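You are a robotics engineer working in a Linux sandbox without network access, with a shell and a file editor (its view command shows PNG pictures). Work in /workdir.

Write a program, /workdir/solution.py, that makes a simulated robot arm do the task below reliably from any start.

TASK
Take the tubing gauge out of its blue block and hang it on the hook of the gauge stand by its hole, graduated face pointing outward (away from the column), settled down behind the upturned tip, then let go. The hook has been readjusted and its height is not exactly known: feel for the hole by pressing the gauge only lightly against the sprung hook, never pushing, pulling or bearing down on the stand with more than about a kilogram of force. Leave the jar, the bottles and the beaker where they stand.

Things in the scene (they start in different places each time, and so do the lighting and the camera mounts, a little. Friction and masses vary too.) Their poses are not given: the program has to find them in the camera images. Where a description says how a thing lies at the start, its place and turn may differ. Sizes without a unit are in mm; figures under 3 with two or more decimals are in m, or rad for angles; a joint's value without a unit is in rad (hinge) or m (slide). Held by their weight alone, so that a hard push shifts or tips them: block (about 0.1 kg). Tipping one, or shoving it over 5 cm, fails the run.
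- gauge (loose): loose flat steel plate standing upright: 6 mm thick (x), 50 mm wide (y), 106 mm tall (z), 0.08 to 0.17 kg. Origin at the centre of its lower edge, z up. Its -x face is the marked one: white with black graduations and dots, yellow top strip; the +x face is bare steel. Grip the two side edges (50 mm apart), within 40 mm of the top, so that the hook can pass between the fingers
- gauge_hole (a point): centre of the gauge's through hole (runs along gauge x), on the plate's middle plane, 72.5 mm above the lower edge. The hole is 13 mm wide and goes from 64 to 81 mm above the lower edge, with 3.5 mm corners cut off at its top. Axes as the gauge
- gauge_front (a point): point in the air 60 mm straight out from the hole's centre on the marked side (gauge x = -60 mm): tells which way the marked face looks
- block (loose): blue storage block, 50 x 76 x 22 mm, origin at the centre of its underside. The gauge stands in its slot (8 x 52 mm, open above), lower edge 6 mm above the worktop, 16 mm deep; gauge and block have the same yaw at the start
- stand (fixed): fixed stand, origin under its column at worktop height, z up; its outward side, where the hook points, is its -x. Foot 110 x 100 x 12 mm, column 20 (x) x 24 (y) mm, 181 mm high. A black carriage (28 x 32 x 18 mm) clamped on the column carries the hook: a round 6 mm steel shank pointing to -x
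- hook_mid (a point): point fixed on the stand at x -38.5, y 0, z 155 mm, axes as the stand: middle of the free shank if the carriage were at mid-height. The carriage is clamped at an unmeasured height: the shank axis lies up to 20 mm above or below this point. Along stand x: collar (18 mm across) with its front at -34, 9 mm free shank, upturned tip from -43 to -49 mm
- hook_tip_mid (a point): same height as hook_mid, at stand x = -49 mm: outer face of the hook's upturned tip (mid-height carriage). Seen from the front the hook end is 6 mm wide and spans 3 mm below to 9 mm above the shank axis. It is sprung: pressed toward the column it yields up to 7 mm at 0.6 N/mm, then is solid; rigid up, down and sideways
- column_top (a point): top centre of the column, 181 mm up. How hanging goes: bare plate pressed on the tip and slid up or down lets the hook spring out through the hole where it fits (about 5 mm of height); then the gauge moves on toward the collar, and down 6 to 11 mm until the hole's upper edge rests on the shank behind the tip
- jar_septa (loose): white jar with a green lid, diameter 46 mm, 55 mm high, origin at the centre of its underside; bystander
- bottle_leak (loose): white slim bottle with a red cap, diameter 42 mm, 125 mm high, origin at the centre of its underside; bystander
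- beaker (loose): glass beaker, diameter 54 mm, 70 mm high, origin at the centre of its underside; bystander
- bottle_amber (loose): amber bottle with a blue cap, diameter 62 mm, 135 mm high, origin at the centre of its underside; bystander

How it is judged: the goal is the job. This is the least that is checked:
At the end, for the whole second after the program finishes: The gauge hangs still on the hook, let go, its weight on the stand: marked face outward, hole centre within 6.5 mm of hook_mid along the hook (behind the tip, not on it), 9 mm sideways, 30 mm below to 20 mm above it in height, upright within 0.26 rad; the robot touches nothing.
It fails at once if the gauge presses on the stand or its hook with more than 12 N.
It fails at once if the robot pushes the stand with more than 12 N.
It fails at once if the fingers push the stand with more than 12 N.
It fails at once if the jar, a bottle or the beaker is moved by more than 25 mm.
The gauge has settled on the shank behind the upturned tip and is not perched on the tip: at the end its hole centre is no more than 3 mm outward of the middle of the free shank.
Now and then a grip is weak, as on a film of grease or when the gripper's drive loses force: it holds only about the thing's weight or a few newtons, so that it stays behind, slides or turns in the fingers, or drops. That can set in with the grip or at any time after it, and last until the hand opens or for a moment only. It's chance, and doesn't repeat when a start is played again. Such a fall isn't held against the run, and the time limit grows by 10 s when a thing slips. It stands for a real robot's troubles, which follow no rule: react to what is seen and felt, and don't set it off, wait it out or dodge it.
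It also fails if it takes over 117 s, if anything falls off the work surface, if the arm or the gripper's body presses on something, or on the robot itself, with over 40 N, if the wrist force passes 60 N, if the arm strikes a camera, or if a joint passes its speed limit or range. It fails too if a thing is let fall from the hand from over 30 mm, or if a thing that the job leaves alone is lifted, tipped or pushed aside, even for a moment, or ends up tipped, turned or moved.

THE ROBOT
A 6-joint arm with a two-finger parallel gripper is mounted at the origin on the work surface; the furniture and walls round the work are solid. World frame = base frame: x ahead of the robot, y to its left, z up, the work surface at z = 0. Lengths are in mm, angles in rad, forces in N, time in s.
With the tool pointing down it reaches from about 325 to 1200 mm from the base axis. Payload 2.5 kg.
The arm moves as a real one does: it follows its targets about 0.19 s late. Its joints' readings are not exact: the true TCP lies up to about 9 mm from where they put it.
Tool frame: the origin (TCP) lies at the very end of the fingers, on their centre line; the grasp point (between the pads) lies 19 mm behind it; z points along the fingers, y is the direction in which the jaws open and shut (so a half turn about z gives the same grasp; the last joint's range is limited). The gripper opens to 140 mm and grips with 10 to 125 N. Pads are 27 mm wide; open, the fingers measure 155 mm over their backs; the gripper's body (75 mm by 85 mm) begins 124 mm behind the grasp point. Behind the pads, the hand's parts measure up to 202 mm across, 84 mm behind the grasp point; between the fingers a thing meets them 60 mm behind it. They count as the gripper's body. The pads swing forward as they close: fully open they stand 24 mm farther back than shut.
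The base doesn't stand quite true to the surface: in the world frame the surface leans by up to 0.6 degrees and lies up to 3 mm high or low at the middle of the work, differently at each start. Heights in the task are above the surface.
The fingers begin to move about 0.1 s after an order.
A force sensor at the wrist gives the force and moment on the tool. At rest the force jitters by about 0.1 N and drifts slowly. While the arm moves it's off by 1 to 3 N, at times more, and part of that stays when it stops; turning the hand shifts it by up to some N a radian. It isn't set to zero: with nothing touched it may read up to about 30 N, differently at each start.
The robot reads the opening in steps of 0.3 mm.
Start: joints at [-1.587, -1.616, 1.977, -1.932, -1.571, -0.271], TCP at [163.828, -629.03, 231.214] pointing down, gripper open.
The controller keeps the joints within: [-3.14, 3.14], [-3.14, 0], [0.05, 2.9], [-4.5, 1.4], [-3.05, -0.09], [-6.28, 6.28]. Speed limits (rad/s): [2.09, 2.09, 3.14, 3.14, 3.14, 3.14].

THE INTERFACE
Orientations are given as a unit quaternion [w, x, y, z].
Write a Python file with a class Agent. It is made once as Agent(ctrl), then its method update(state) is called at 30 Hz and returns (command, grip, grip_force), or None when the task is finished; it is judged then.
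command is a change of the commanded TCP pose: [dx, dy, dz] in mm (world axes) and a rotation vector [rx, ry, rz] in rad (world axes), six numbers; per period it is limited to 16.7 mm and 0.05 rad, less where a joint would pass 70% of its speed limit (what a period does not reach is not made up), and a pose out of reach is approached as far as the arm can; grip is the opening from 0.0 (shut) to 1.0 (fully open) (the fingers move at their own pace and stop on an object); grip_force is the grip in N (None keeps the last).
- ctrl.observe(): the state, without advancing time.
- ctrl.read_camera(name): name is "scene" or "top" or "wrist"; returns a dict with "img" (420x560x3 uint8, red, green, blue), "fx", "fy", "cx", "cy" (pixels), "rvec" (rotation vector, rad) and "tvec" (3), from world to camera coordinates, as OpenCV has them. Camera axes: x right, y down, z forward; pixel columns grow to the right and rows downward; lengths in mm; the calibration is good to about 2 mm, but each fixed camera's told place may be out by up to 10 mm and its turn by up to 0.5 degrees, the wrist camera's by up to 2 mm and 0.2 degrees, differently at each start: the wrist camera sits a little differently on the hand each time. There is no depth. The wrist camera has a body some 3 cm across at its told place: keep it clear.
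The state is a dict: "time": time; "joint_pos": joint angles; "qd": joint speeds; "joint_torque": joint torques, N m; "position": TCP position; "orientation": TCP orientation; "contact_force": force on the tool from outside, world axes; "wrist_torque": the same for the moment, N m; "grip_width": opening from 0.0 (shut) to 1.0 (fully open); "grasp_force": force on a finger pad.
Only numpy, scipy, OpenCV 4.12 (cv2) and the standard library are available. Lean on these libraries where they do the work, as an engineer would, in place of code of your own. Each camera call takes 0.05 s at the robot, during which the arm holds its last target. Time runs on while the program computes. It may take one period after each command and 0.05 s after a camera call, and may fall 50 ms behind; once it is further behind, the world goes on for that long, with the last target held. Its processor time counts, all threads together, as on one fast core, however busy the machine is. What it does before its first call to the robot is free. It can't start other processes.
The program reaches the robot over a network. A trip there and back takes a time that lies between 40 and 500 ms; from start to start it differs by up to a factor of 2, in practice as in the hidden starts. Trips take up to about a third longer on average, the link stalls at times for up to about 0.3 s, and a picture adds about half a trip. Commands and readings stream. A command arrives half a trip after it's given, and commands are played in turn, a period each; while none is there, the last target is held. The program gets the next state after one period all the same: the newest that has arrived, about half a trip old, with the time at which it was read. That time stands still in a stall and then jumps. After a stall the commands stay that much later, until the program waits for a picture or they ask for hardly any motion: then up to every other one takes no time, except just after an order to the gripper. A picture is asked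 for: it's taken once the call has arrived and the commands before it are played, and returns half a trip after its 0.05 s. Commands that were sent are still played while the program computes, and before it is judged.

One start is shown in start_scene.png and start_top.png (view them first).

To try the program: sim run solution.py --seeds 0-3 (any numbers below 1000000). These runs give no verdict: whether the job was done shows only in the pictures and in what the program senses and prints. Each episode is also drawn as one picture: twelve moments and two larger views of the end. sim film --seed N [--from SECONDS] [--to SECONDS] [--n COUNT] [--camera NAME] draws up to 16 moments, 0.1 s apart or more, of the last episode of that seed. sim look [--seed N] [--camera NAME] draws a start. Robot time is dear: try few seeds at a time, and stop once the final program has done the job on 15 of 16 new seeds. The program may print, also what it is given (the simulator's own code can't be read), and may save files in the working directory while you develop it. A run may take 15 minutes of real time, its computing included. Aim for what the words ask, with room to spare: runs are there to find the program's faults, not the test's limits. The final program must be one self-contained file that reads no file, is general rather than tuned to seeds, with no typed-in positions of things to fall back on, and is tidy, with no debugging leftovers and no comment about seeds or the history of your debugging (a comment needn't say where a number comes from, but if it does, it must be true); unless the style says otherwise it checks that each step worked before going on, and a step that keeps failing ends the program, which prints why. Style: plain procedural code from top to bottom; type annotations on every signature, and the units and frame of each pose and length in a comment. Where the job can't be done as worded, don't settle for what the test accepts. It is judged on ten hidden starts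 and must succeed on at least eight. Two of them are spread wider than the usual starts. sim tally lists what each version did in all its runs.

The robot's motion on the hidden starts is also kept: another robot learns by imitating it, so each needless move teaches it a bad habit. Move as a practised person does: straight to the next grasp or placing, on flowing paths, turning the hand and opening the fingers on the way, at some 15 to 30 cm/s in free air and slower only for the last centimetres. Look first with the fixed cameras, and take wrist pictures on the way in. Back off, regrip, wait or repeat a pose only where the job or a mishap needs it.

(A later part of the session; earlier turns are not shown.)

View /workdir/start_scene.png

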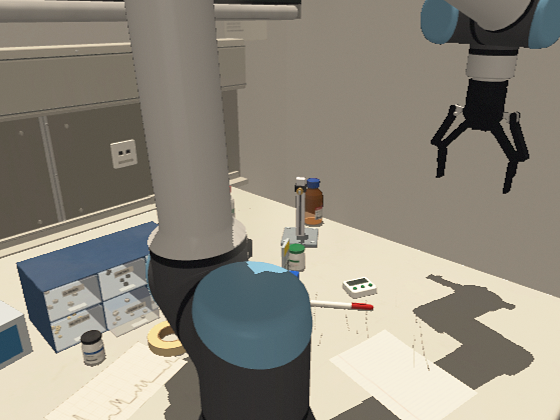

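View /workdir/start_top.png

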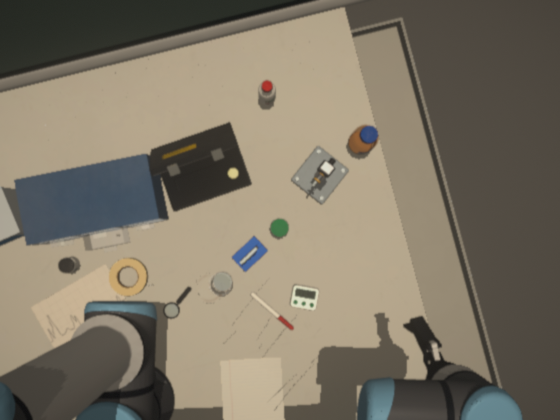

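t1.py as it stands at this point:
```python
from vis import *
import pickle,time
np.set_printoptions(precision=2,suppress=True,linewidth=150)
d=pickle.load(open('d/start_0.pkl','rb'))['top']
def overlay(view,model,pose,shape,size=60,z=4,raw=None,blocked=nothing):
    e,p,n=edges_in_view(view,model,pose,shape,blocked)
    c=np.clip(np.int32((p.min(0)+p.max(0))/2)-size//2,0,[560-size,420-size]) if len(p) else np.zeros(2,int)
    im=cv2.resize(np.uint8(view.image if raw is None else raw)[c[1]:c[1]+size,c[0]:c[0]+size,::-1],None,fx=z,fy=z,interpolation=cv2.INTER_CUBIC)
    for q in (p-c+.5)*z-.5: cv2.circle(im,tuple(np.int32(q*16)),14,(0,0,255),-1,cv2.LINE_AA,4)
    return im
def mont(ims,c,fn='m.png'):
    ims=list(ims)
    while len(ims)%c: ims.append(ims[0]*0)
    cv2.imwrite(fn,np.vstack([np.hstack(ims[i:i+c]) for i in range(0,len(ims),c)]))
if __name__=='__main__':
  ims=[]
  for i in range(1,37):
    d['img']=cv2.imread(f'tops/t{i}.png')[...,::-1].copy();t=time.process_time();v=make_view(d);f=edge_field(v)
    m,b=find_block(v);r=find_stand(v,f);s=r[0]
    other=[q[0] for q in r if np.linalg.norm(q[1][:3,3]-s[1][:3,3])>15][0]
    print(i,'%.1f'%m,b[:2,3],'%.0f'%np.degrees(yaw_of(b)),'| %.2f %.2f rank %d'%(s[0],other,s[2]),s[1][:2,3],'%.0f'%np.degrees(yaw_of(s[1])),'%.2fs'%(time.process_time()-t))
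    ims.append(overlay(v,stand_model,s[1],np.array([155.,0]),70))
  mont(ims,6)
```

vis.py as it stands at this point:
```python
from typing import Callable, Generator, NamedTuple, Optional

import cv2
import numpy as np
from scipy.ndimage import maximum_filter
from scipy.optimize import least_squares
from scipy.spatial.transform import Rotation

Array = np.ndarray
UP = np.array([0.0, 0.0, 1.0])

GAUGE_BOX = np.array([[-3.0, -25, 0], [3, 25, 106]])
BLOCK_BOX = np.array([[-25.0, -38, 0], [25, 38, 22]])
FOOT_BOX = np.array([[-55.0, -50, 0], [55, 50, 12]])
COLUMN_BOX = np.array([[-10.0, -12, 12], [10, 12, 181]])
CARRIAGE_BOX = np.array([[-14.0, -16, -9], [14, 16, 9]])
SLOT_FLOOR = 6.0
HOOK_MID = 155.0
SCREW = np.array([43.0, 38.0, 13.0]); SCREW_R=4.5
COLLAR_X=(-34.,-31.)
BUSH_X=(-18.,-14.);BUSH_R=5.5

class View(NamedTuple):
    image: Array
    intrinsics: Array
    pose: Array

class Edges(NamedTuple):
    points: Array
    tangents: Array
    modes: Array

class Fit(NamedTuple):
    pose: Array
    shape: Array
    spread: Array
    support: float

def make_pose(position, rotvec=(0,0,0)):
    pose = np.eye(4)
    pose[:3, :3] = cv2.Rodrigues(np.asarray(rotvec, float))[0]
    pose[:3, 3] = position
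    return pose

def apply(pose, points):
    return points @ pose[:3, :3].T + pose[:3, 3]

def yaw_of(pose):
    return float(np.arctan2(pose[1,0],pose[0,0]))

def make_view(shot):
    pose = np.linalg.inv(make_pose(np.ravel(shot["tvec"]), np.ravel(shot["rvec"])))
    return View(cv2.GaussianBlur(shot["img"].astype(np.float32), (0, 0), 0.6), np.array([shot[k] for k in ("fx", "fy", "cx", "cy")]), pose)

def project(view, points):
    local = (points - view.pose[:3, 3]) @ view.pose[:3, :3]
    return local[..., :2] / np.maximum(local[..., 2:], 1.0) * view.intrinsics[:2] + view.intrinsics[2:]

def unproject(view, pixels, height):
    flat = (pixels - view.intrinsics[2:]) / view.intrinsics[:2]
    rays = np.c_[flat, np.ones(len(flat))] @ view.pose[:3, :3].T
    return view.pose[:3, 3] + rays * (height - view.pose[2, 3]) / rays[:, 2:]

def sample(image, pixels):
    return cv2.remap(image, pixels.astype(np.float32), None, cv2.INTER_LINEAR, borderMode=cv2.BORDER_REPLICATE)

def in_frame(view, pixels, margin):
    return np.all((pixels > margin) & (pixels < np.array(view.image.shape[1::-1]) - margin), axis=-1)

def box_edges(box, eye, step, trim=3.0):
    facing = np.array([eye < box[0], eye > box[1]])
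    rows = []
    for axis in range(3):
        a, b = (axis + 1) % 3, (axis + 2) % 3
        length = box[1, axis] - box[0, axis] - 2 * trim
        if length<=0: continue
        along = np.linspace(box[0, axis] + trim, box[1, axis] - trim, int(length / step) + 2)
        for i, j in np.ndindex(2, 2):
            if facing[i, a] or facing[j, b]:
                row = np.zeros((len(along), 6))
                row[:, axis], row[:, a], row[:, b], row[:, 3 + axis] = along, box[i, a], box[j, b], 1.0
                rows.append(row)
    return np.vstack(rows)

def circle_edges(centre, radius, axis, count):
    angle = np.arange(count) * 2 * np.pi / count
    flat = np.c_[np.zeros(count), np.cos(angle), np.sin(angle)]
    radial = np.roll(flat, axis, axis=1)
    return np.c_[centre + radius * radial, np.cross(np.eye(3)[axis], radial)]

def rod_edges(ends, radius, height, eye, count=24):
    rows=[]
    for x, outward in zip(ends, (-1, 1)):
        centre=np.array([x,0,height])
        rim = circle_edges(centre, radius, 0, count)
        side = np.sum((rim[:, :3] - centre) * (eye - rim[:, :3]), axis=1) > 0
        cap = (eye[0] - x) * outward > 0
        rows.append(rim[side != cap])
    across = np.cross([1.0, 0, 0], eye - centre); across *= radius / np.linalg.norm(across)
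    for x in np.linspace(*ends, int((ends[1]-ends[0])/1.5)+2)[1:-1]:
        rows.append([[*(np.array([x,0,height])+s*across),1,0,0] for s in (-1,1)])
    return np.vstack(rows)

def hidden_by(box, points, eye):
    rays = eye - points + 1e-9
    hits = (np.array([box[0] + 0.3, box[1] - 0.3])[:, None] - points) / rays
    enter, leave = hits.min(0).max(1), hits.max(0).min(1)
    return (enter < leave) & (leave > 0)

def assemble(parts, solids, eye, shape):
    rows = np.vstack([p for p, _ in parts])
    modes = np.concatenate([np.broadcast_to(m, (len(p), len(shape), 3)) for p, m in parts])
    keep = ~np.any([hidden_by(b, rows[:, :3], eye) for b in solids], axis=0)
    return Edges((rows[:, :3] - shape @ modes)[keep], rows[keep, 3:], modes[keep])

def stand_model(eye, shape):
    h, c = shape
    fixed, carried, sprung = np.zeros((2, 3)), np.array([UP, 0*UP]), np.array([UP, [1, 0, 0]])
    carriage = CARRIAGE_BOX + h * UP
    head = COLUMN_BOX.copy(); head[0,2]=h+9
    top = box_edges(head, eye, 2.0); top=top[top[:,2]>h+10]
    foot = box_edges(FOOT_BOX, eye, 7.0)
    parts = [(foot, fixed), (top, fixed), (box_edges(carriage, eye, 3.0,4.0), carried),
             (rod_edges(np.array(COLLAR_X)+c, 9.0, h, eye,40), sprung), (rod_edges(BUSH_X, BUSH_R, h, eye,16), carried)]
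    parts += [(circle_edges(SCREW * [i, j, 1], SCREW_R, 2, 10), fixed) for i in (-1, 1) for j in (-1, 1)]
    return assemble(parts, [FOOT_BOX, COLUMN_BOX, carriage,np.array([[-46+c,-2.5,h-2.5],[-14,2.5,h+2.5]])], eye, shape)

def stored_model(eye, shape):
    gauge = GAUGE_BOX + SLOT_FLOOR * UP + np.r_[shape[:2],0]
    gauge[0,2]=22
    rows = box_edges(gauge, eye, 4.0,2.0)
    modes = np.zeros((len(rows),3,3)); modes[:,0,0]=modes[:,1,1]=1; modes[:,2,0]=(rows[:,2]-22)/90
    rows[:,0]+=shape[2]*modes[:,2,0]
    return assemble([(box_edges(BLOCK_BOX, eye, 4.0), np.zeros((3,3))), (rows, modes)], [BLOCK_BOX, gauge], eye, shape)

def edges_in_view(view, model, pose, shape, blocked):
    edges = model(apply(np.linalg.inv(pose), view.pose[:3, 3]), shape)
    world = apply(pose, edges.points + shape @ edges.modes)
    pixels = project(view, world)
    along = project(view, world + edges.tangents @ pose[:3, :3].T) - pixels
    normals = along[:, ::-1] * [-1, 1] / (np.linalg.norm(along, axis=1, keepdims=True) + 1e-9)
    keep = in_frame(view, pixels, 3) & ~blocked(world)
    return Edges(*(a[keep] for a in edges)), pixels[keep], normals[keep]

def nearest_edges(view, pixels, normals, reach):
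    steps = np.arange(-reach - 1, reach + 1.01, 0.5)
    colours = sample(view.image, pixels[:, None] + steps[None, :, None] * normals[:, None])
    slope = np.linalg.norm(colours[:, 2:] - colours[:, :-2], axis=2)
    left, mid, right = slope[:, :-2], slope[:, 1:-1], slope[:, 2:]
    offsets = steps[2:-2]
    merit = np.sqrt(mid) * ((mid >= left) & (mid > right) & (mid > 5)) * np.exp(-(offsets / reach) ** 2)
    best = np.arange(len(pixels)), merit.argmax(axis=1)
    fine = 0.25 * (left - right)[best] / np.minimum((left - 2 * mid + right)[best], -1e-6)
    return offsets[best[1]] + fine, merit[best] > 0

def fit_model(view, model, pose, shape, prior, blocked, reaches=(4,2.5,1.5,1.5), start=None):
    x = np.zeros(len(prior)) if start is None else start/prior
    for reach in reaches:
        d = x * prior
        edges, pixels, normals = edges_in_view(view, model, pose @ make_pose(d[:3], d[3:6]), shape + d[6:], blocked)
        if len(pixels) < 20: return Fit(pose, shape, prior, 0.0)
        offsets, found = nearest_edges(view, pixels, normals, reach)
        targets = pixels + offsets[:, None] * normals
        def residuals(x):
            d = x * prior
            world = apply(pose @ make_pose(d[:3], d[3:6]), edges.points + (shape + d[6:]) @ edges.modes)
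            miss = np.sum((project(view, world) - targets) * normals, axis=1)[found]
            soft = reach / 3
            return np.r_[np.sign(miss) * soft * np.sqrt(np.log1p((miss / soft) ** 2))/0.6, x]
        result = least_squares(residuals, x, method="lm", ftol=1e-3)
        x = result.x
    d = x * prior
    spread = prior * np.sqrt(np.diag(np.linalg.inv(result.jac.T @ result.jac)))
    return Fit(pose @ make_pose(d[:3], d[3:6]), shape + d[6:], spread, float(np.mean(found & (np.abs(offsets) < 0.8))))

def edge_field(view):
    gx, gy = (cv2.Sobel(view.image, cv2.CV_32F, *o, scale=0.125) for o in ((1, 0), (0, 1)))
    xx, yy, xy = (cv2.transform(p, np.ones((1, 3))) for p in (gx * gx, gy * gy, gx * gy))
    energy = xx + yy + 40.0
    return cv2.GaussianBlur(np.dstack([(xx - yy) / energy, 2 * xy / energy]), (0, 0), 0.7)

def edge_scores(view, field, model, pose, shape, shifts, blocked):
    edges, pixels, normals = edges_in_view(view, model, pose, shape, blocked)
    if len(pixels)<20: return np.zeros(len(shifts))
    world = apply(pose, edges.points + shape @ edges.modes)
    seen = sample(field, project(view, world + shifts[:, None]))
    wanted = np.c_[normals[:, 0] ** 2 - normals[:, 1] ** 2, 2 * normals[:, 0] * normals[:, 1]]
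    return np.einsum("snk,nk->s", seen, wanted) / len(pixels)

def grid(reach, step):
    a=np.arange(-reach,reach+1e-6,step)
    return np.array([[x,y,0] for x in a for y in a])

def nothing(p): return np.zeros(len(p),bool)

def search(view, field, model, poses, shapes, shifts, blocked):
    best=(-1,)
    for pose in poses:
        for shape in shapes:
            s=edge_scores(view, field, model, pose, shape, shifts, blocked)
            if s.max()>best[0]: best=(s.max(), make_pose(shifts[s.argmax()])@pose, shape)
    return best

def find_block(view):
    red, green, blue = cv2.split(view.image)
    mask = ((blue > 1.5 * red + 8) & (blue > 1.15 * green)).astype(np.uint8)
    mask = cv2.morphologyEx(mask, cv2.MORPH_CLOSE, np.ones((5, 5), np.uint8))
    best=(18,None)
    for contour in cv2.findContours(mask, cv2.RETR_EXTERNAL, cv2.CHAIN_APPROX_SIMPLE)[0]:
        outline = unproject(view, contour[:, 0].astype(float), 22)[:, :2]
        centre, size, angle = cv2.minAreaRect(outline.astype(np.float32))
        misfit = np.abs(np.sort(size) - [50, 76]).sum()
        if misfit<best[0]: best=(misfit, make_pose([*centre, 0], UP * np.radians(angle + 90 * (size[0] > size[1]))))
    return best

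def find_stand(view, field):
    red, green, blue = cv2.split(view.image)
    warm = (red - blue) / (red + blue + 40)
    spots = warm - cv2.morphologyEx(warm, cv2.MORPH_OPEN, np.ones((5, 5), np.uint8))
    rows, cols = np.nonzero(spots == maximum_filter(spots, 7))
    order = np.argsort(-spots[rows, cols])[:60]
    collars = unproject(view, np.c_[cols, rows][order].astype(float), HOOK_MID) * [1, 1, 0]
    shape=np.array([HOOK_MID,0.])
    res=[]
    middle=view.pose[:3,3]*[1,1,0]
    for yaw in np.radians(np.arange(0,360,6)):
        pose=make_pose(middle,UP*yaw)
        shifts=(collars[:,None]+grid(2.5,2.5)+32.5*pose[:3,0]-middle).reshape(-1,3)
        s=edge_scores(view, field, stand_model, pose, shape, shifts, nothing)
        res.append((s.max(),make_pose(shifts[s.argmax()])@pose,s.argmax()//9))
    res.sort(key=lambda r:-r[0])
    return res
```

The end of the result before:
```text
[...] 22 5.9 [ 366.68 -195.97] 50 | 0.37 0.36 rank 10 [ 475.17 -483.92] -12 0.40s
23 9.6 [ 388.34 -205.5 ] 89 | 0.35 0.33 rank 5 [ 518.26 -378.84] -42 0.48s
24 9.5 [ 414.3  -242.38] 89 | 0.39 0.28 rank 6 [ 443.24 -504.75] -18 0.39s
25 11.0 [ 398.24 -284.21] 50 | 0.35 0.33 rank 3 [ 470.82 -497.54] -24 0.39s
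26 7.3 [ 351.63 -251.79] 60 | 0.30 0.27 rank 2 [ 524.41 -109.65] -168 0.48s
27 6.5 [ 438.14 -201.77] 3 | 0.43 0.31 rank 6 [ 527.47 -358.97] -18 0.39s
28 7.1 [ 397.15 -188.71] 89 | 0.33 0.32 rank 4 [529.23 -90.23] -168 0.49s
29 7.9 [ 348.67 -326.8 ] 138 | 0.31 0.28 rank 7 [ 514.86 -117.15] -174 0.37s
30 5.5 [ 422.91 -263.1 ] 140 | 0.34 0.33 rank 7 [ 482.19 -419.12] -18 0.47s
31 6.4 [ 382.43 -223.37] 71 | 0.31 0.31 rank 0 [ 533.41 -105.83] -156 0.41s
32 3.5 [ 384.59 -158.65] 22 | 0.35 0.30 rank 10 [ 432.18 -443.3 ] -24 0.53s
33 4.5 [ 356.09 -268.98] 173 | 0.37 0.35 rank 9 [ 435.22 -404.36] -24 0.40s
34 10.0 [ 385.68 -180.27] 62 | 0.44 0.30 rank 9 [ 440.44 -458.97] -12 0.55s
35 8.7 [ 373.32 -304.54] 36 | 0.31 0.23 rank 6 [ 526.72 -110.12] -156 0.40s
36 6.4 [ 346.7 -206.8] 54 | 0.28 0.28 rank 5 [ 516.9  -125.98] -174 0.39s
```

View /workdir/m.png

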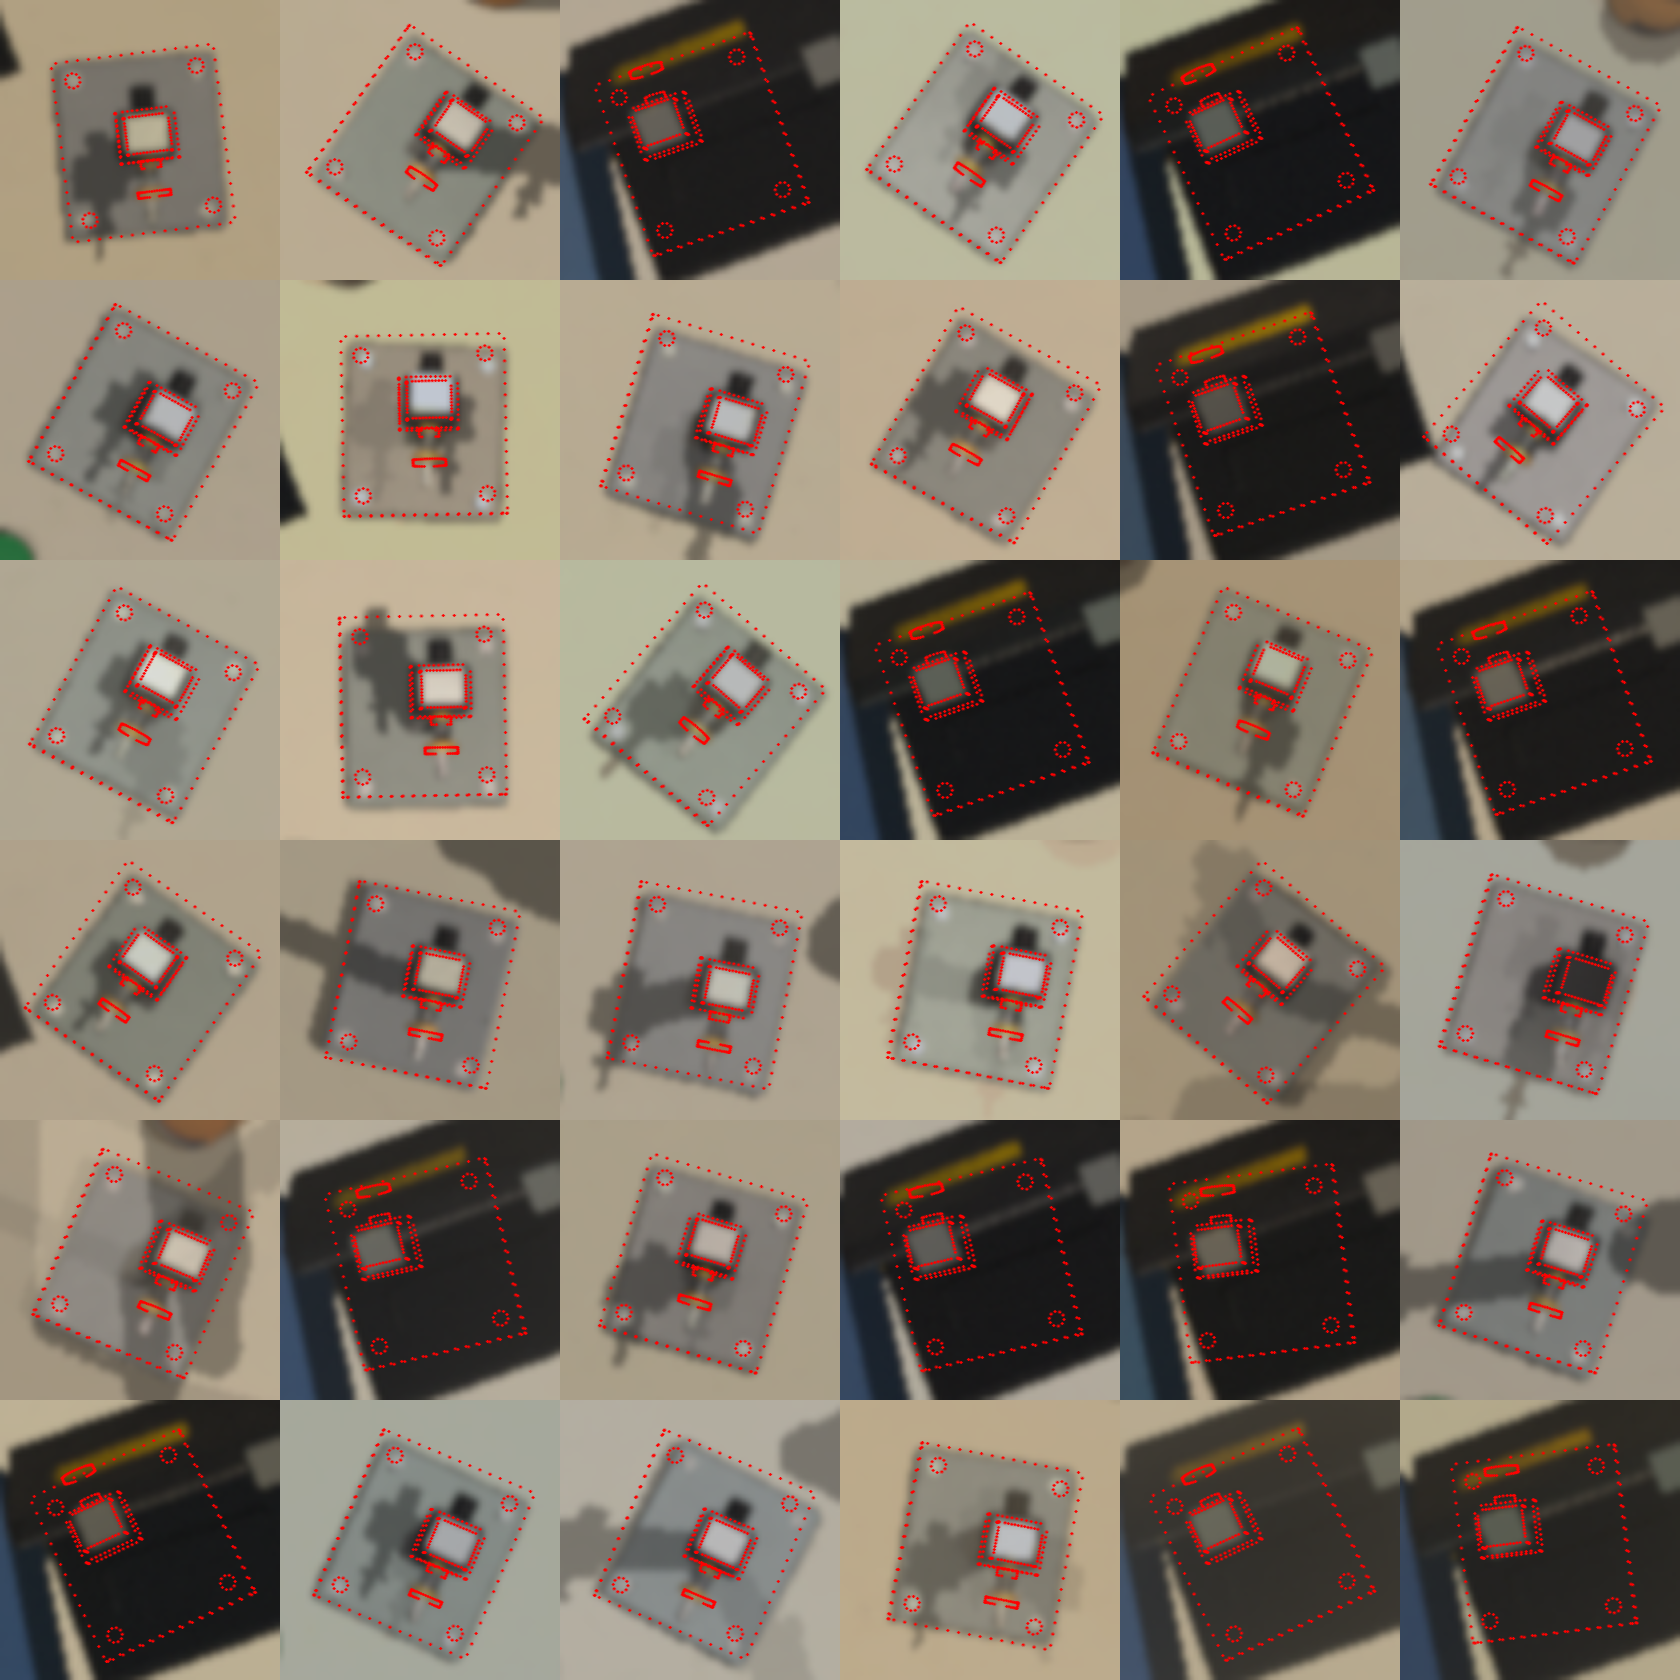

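```bash
cd /workdir; cat > t2.py <<'E'
from t1 import *
P,L=pickle.load(open('d/p1.pkl','rb'))
org={4:(105,95,0,0),6:(280,40,600,0),14:(258,48,1200,0),16:(340,160,0,600),12:(255,0,1200,600)}
V={i:make_view(P[i][0]) for i in org}
def px(i,q): o=org[i];return np.array([o[0]+(q[0]-o[2]+.5)/5-.5,o[1]+(q[1]-o[3]+.5)/5-.5])
F={'s++':{6:(784,87),14:(1305,114),12:(1321,664)},'s-+':{6:(625,348)},
's--':{4:(545,212),14:(1616,494),12:(1623,1048)},'s-+':{4:(464,457),6:(887,523),14:(1306,494),12:(1323,1050),16:(27,709)},
's+-':{4:(251,95),6:(784,87),14:(1634,107)},'s++':{6:(625,348),14:(1305,114),12:(1321,664),16:(344,708)},
'top':{4:(54,340),6:(997,212),14:(1586,204),16:(483,1071)},'collar':{4:(289,383),6:(1095,341),14:(1542,457),16:(231,1010),12:(1549,853)},
'tip':{4:(340,410),6:(1163,382),14:(1543,549),16:(158,1018),12:(1548,938)}}
X={}
for k,o in F.items():
    r=least_squares(lambda x:np.concatenate([project(V[i],x)-px(i,q) for i,q in o.items()]),[475,-336,50.]);X[k]=r.x;print(k,r.x,r.fun)
ax=X['s++']+X['s+-']-X['s-+']-X['s--'];T=make_pose(X['top']-181*UP,UP*np.arctan2(ax[1],ax[0]));print(T[:3,3],np.degrees(yaw_of(T)))
for k in X:print(k,apply(np.linalg.inv(T),X[k]))
E
python3 t2.py
```

```text
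s++ [ 528.33 -310.99   13.35] [ 2.26 -0.82  0.49 -0.92  0.24 -0.55 -0.45 -2.88]
s-+ [ 441.55 -316.13   17.45] [ 1.43 -0.05  2.47 -0.59  0.34 -0.81 -0.1  -1.36  0.42 -2.61]
s-- [ 445.35 -391.32   21.92] [ 1.12  0.75  0.35 -0.15 -0.05 -0.95]
s+- [ 534.11 -385.83   15.62] [ 0.88  0.39  0.92 -0.42 -0.69 -1.21]
top [ 487.2  -349.8   185.75] [ 1.18  0.15  3.31 -0.98  0.28 -1.84  0.77 -3.68]
collar [ 454.85 -352.09  154.53] [ 1.83  0.19  3.34 -0.81  0.41 -1.49  0.21 -3.42 -0.36 -1.49]
tip [ 441.13 -352.8   158.98] [ 3.17  0.47  3.37 -0.74  0.26 -1.52  1.76 -3.52 -0.11 -1.35]
[ 487.2  -349.8     4.75] 3.468339550964902
s++ [43.4  36.25  8.6 ]
s-+ [-43.53  36.37  12.7 ]
s-- [-44.29 -38.92  17.17]
s+- [ 44.65 -38.8   10.87]
top [ -0.   0. 181.]
collar [-32.42  -0.34 149.79]
tip [-46.17  -0.21 154.24]
```

```bash
cd /workdir; cat > t3.py <<'E'
from t1 import *
import vis
P,L=pickle.load(open('d/p1.pkl','rb'))
ids=[4,6,10,12,14,16];V=[make_view(P[i][0]) for i in ids]
names='footx footy fl fw fz sx0 sx sy sz sr tl tw cl cw cht c0 c1 cr b0 b1 br h'.split()
D0=np.array([-3,0,55,50,12,0,43.5,37.5,13,4.5,10,12,14,16,9,-34,-31,9,-18,-14,5.5,150.])
def model(D,eye,ref=None):
    d=dict(zip(names,D));r=dict(zip(names,D0 if ref is None else ref))
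    def bx(f,step,trim):
        b0,b=f(r),f(d);e=box_edges(b0,eye,step,trim);e[:,:3]=b[0]+(e[:,:3]-b0[0])/(b0[1]-b0[0])*(b[1]-b[0]);return e
    foot=lambda d:np.array([[d['footx']-d['fl'],d['footy']-d['fw'],0],[d['footx']+d['fl'],d['footy']+d['fw'],d['fz']]])
    top=lambda d:np.array([[-d['tl'],-d['tw'],160],[d['tl'],d['tw'],181]])
    car=lambda d:np.array([[-d['cl'],-d['cw'],d['h']-d['cht']],[d['cl'],d['cw'],d['h']+d['cht']]])
    def rod(a,b,c,n):
        e=rod_edges((r[a],r[b]),r[c],r['h'],eye,n);e[:,0]=d[a]+(e[:,0]-r[a])/(r[b]-r[a])*(d[b]-d[a]);e[:,1]*=d[c]/r[c];e[:,2]=(e[:,2]-r['h'])*d[c]/r[c]+d['h'];return e
    t=bx(top,2,3);t=t[t[:,2]>161]
    return np.vstack([bx(foot,5,5),t,bx(car,3,4),rod('c0','c1','cr',40),rod('b0','b1','br',16)]+[circle_edges(np.array([d['sx0']+i*d['sx'],j*d['sy'],d['sz']]),d['sr'],2,12) for i in(-1,1) for j in(-1,1)])
n=len(D0)
T0=make_pose([487.2,-349.8,3],UP*np.radians(3.4))
def pr(x,k,pts):
    v=V[k];w=apply(T0@make_pose(x[n:n+3]+x[n+14+3*k:n+17+3*k],x[n+3:n+6]),pts)
    l=apply(np.linalg.inv(v.pose@make_pose(x[n+6:n+9],x[n+9:n+12])),w);u=l[:,:2]/l[:,2:]
    u=u*(1+x[n+12]+x[n+13]*(u**2).sum(1,keepdims=True));return u*v.intrinsics[:2]+v.intrinsics[2:]
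x0=np.r_[D0,np.zeros(14+3*len(V))];sg=np.r_[np.full(n,3.),10,10,10,.02,.02,.05,3,3,3,.01,.01,.01,.02,.05,np.full(3*len(V),.5)];x=x0.copy()
for reach in [6,5,4,3,2,2,1.5,1.5]:
    obs=[];ref=x[:n].copy()
    for k,v in enumerate(V):
        eye=apply(np.linalg.inv(T0),v.pose[:3,3]);e=model(ref,eye,ref);p=pr(x,k,e[:,:3]);a=pr(x,k,e[:,:3]+e[:,3:])-p;nr=a[:,::-1]*[-1,1]/np.linalg.norm(a,axis=1,keepdims=True)
        h=x[n-1];keep=in_frame(v,p,3)&~np.any([hidden_by(b,e[:,:3],eye) for b in[COLUMN_BOX*[.9,.9,1],CARRIAGE_BOX*.9+h*UP,FOOT_BOX*[.85,.9,.8]]],axis=0)
        o,f=nearest_edges(v,p,nr,reach);obs.append((eye,p+o[:,None]*nr,nr,keep&f,p))
    def res(x):
        out=[]
        for k,(eye,t,nr,m,_) in enumerate(obs):
            r=((pr(x,k,model(x[:n],eye,ref)[:,:3])-t)*nr).sum(1)[m];s=reach/3;out.append(np.sign(r)*s*np.sqrt(np.log1p((r/s)**2))/.4)
        return np.r_[np.concatenate(out),(x-x0)/sg*(np.where(np.arange(len(x))<n,10,1) if reach>3 else 1)]
    r=least_squares(res,x,x_scale=sg,max_nfev=6);x=r.x;print(reach,np.std(r.fun)*.4)
print({a:round(float(b),2) for a,b in zip(names,x)});np.set_printoptions(precision=4);print(x[n:n+6],x[n+6:n+12],x[n+12:n+14],x[n+14:])
ims=[]
for k,v in enumerate(V):
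    p=obs[k][4][obs[k][3]];size=130;z=4;c=np.clip(np.int32((p.min(0)+p.max(0))/2)-size//2,0,[560-size,420-size])
    im=cv2.resize(P[ids[k]][0]['img'][c[1]:c[1]+size,c[0]:c[0]+size,::-1],None,fx=z,fy=z,interpolation=cv2.INTER_CUBIC)
    for q in (p-c+.5)*z-.5: cv2.circle(im,tuple(np.int32(q*16)),14,(0,0,255),-1,cv2.LINE_AA,4)
    ims.append(im)
mont(ims,3)
E
time python3 t3.py
```

View /workdir/m.png

```text
6 1.1511229647818162
5 0.8445934685124592
4 0.6608400019884013
3 0.49706057244309587
2 0.3806376323005467
2 0.3846805543044107
1.5 0.32265082908864395
1.5 0.32400411360983733
{'footx': -0.34, 'footy': 0.46, 'fl': 56.42, 'fw': 51.54, 'fz': 3.25, 'sx0': -0.24, 'sx': 43.66, 'sy': 38.51, 'sz': 10.99, 'sr': 4.56, 'tl': 9.64, 'tw': 11.28, 'cl': 14.43, 'cw': 16.74, 'cht': 4.22, 'c0': -34.35, 'c1': -30.7, 'cr': 8.57, 'b0': -17.06, 'b1': -14.41, 'br': 5.43, 'h': 149.79}
[ 2.5965 -3.5464 -3.2913 -0.0095 -0.0034  0.0022] [ 1.9784 -1.9234 -0.792   0.0044 -0.0009 -0.0011] [0.0078 0.0077] [ 0.2833  0.2654 -0.4729 -0.1509  0.1091 -0.4566  0.2373 -0.1796 -0.0321  0.0295 -0.408   0.0485 -0.29   -0.0356  0.5793 -0.1027  0.2399  0.3256]

real	0m12.489s
user	0m25.883s
sys	0m0.068s
```

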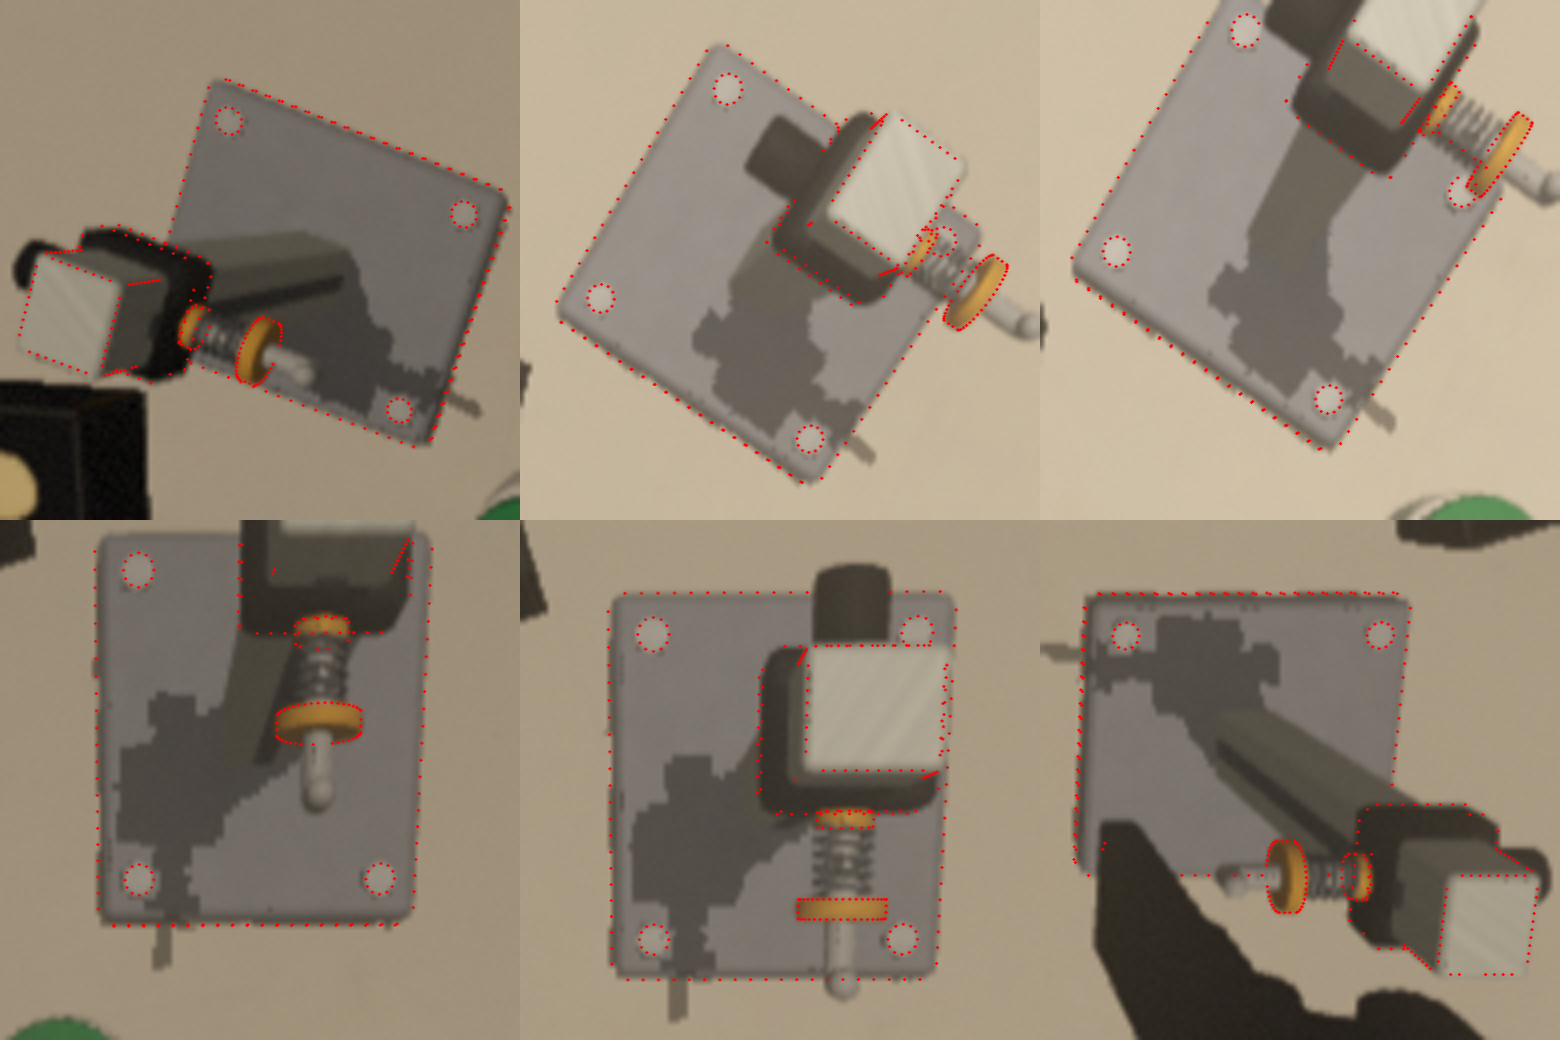

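```bash
cd /workdir; python3 - <<'E'
s=open('vis.py').read()
a=s.index('def box_edges');b=s.index('def circle_edges')
s=s[:a]+'''def box_edges(box, eye, step, rounding=0.0, creases=True, trim=3.0):
    facing = np.array([eye < box[0], eye > box[1]])
    core = box + [[rounding], [-rounding]]
    rows = []
    for axis, i, j in np.ndindex(3, 2, 2):
        a, b = (axis + 1) % 3, (axis + 2) % 3
        length = box[1, axis] - box[0, axis] - 2 * trim
        crease = facing[i, a] and facing[j, b]
        if length <= 0 or not (facing[i, a] or facing[j, b]) or (crease and not creases):
            continue
        out = np.array([2.0 * i - 1, 2.0 * j - 1])
        if not crease:
            out *= np.abs([eye[b] - core[j, b], eye[a] - core[i, a]])
        row = np.zeros((int(length / step) + 2, 6))
        row[:, axis] = box[0, axis] + trim + np.linspace(0, length, len(row))
        row[:, [a, b]] = [core[i, a], core[j, b]] + rounding * out / np.linalg.norm(out)
        row[:, 3 + axis] = 1.0
        rows.append(row)
    return np.vstack(rows)

'''+s[b:]
open('vis.py','w').write(s)
s=open('t3.py').read()
a=s.index("names=");b=s.index("    def rod(")
s=s[:a]+'''names='fr tr kr grow sx sy sz sr c0 c1 cr b0 b1 br h'.split()
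D0=np.array([2,1,3,0,43.5,38.5,13,4.5,-34,-31,9,-17,-14,5.5,150.])
def model(D,eye,ref=None):
    d=dict(zip(names,D),sx0=0);r=dict(zip(names,D0 if ref is None else ref))
'''+s[b:]
s=s.replace("t=bx(top,2,3);t=t[t[:,2]>161]","t=box_edges(COLUMN_BOX,eye,2,d['tr']);t=t[box_edges(COLUMN_BOX,eye,2,0)[:,2]>161]")
s=s.replace("bx(foot,5,5),t,bx(car,3,4)","box_edges(FOOT_BOX,eye,5,d['fr'],False,5),t,box_edges(CARRIAGE_BOX+r['h']*UP,eye,3,d['kr'],False,4.1)+(d['h']-r['h'])*np.eye(6)[2]")
open('t3.py','w').write(s)
E
OMP_NUM_THREADS=1 python3 t3.py; sed 's/,.02,.05,np.full/,.0001,.0001,np.full/' t3.py > t3b.py; OMP_NUM_THREADS=1 python3 t3b.py
```

```text
6 1.056367922377447
5 0.7388690070124281
4 0.6045363876548013
3 0.47414137476934193
2 0.36004389283735727
2 0.36008188020232423
1.5 0.3067466405009654
1.5 0.3080971436803428
{'fr': 1.61, 'tr': 2.81, 'kr': 4.0, 'grow': 0.0, 'sx': 42.88, 'sy': 37.79, 'sz': 16.13, 'sr': 4.47, 'c0': -33.7, 'c1': -30.15, 'cr': 8.43, 'b0': -16.71, 'b1': -14.13, 'br': 5.37, 'h': 150.03}
[ 0.8105 -2.6635  4.9523 -0.0084 -0.0008  0.0031] [ 2.5298 -1.8097  0.0038 -0.     -0.0006 -0.0013] [-0.0079 -0.0001] [-0.9812 -1.3422 -0.4662  1.1199  0.8871  0.0499  0.8589  1.183   0.5657 -0.9233 -0.9154  0.1862  0.0113 -0.4737 -0.4335 -0.0835  0.6545  0.1102]
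6 1.0579960228054481
5 0.7380743505846535
4 0.5995845533252228
3 0.4703132694809086
2 0.35972708994099284
2 0.3624679080880278
1.5 0.3081273070633548
1.5 0.30714593752216285
{'fr': 2.8, 'tr': 2.88, 'kr': 4.16, 'grow': -0.0, 'sx': 42.79, 'sy': 37.71, 'sz': 15.7, 'sr': 4.46, 'c0': -33.64, 'c1': -30.08, 'cr': 8.41, 'b0': -16.71, 'b1': -14.07, 'br': 5.35, 'h': 149.93}
[ 0.4834 -2.5868  3.7796 -0.0082 -0.0004  0.0028] [ 2.5642 -1.7076 -0.0816  0.0016 -0.0005 -0.0011] [-0.  0.] [-1.2322 -1.5436 -0.5067  1.2788  1.0096 -0.1086  0.9753  1.4241  0.589  -0.9854 -1.0119  0.396   0.1148 -0.5632 -0.3764 -0.15    0.6784  0.0163]
```

```bash
cd /workdir; python3 - <<'E'
s=open('vis.py').read()
s=s.replace("SCREW = np.array([43.0, 38.0, 13.0])","SCREW = np.array([43.3, 38.2, 14.0])").replace("COLLAR_X=(-34.,-31.)","COLLAR_X=(-34.,-30.4)").replace("BUSH_X=(-18.,-14.)","BUSH_X=(-17.,-14.)")
a=s.index('def stand_model');b=s.index('def stored_model')
s=s[:a]+'''def stand_model(eye, shape):
    h, c = shape
    fixed, carried, sprung = np.zeros((2, 3)), np.array([UP, 0*UP]), np.array([UP, [1, 0, 0]])
    carriage = CARRIAGE_BOX + h * UP
    column = box_edges(COLUMN_BOX, eye, 2.0, 2.0)
    parts = [(box_edges(FOOT_BOX, eye, 7.0, 1.5, False, 5.0), fixed), (column[column[:, 2] > 179], fixed), (box_edges(carriage, eye, 3.0,4.0,False,4.0), carried),
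             (rod_edges(np.array(COLLAR_X)+c, 8.6, h, eye,40), sprung), (rod_edges(BUSH_X, BUSH_R, h, eye,16), carried)]
    parts += [(circle_edges(SCREW * [i, j, 1], SCREW_R, 2, 10), fixed) for i in (-1, 1) for j in (-1, 1)]
    solids=[COLUMN_BOX+[[1.5],[-1.5]], carriage+[[2.5],[-2.5]],np.array([[-46+c,-2.5,h-2.5],[-14,2.5,h+2.5]]),np.array([[14,-6,h-6],[30,6,h+6]])]
    return assemble(parts, solids, eye, shape)

def foot_model(eye, shape):
    parts = [(box_edges(FOOT_BOX, eye, 9.0, 1.5, False, 5.0), np.zeros((0,3)))]
    parts += [(circle_edges(SCREW * [i, j, 1], SCREW_R, 2, 4), np.zeros((0,3))) for i in (-1, 1) for j in (-1, 1)]
    return assemble(parts, [COLUMN_BOX], eye, shape)

'''+s[b:]
a=s.index("    order = np.argsort(-spots")
s=s[:a]+'''    order = np.argsort(-spots[rows, cols])[:30]
    collars = unproject(view, np.c_[cols, rows][order].astype(float), HOOK_MID) * [1, 1, 0]
    res=[]
    middle=view.pose[:3,3]*[1,1,0]
    for yaw in np.radians(np.arange(0,360,5)):
        pose=make_pose(middle,UP*yaw)
        shifts=(collars[:,None]+grid(4,2)+32.5*pose[:3,0]-middle).reshape(-1,3)
        s=edge_scores(view, field, foot_model, pose, np.zeros(0), shifts, nothing)
        res.append((s.max(),make_pose(shifts[s.argmax()])@pose,s.argmax()//25))
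    res.sort(key=lambda r:-r[0])
    return res
'''
s=s.replace("energy = xx + yy + 40.0","energy = xx + yy + 15.0")
open('vis.py','w').write(s)
E
OMP_NUM_THREADS=1 python3 t1.py
```

```text
1 4.3 [ 416.15 -175.33] 123 | 0.74 0.33 rank 8 [ 474.54 -335.93] 5 0.20s
2 5.9 [ 414.57 -217.85] 46 | 0.69 0.34 rank 7 [ 510.7  -477.38] -35 0.18s
3 7.8 [ 388.36 -267.26] 92 | 0.71 0.37 rank 7 [ 533.68 -442.68] -15 0.17s
4 4.3 [ 371.42 -239.68] 98 | 0.73 0.40 rank 8 [ 518.52 -411.66] -35 0.17s
5 6.8 [ 337.8  -263.08] 66 | 0.51 0.39 rank 9 [ 550.81 -420.29] -30 0.17s
6 8.3 [ 437.37 -215.68] 75 | 0.60 0.34 rank 5 [ 463.93 -471.36] -30 0.17s
7 3.3 [ 342.85 -217.39] 50 | 0.71 0.36 rank 9 [ 449.54 -414.24] -30 0.18s
8 7.9 [ 391.39 -226.67] 128 | 0.65 0.41 rank 6 [ 547.35 -341.25] -5 0.17s
9 7.7 [ 382.72 -256.14] 19 | 0.54 0.38 rank 11 [ 440.1  -456.88] -20 0.17s
10 9.6 [ 323.3  -271.01] 27 | 0.65 0.37 rank 0 [ 549.69 -356.99] -30 0.17s
11 1.4 [ 347.02 -212.16] 81 | 0.57 0.40 rank 7 [ 377.32 -461.66] -40 0.17s
12 6.0 [ 327.87 -256.26] 49 | 0.56 0.34 rank 9 [ 522.22 -338.46] -35 0.18s
13 6.0 [ 411.29 -240.41] 59 | 0.70 0.36 rank 4 [ 550.69 -415.84] -30 0.17s
14 5.7 [ 319.8  -267.09] 25 | 0.47 0.41 rank 9 [ 508.69 -410.11] 0 0.17s
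15 6.1 [ 391.27 -281.57] 111 | 0.51 0.39 rank 4 [ 529.14 -468.42] -40 0.18s
16 7.1 [ 378.36 -327.91] 52 | 0.73 0.38 rank 10 [ 577.25 -368.01] -25 0.18s
17 9.3 [ 404.67 -235.72] 6 | 0.67 0.36 rank 5 [ 572.01 -387.86] -25 0.17s
18 6.6 [ 413.43 -218.53] 16 | 0.58 0.39 rank 7 [ 565.45 -408.07] -40 0.18s
19 10.5 [ 373.46 -232.84] 175 | 0.63 0.38 rank 5 [ 531.47 -339.12] -40 0.19s
20 7.1 [ 405.4  -264.06] 89 | 0.66 0.40 rank 4 [ 475.08 -389.45] -15 0.19s
21 14.5 [ 362.83 -208.71] 89 | 0.52 0.34 rank 2 [ 412.9  -423.19] -15 0.19s
22 5.9 [ 366.68 -195.97] 50 | 0.64 0.37 rank 10 [ 473.88 -485.31] -10 0.18s
23 9.6 [ 388.34 -205.5 ] 89 | 0.61 0.34 rank 5 [ 517.5  -378.48] -40 0.18s
24 9.5 [ 414.3  -242.38] 89 | 0.69 0.28 rank 6 [ 441.37 -505.33] -20 0.18s
25 11.0 [ 398.24 -284.21] 50 | 0.51 0.36 rank 3 [ 469.09 -497.56] -25 0.19s
26 7.3 [ 351.63 -251.79] 60 | 0.49 0.36 rank 7 [ 475.44 -405.88] -10 0.18s
27 6.5 [ 438.14 -201.77] 3 | 0.63 0.38 rank 6 [ 525.6  -357.55] -20 0.19s
28 7.1 [ 397.15 -188.71] 89 | 0.67 0.41 rank 7 [ 472.22 -441.62] -40 0.19s
29 7.9 [ 348.67 -326.8 ] 138 | 0.68 0.36 rank 10 [ 412.69 -499.49] -30 0.19s
30 5.5 [ 422.91 -263.1 ] 140 | 0.55 0.40 rank 7 [ 480.32 -418.69] -20 0.18s
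31 6.4 [ 382.43 -223.37] 71 | 0.47 0.32 rank 6 [ 511.72 -392.5 ] -20 0.19s
32 3.5 [ 384.59 -158.65] 22 | 0.69 0.37 rank 10 [ 430.44 -442.31] -25 0.20s
33 4.5 [ 356.09 -268.98] 173 | 0.63 0.39 rank 9 [ 432.17 -408.89] -30 0.20s
34 10.0 [ 385.68 -180.27] 62 | 0.74 0.35 rank 9 [ 441.16 -458.36] -10 0.19s
35 8.7 [ 373.32 -304.54] 36 | 0.49 0.35 rank 5 [ 551.21 -373.73] 0 0.18s
36 6.4 [ 346.7 -206.8] 54 | 0.47 0.35 rank 8 [ 458.01 -499.72] -25 0.19s
```

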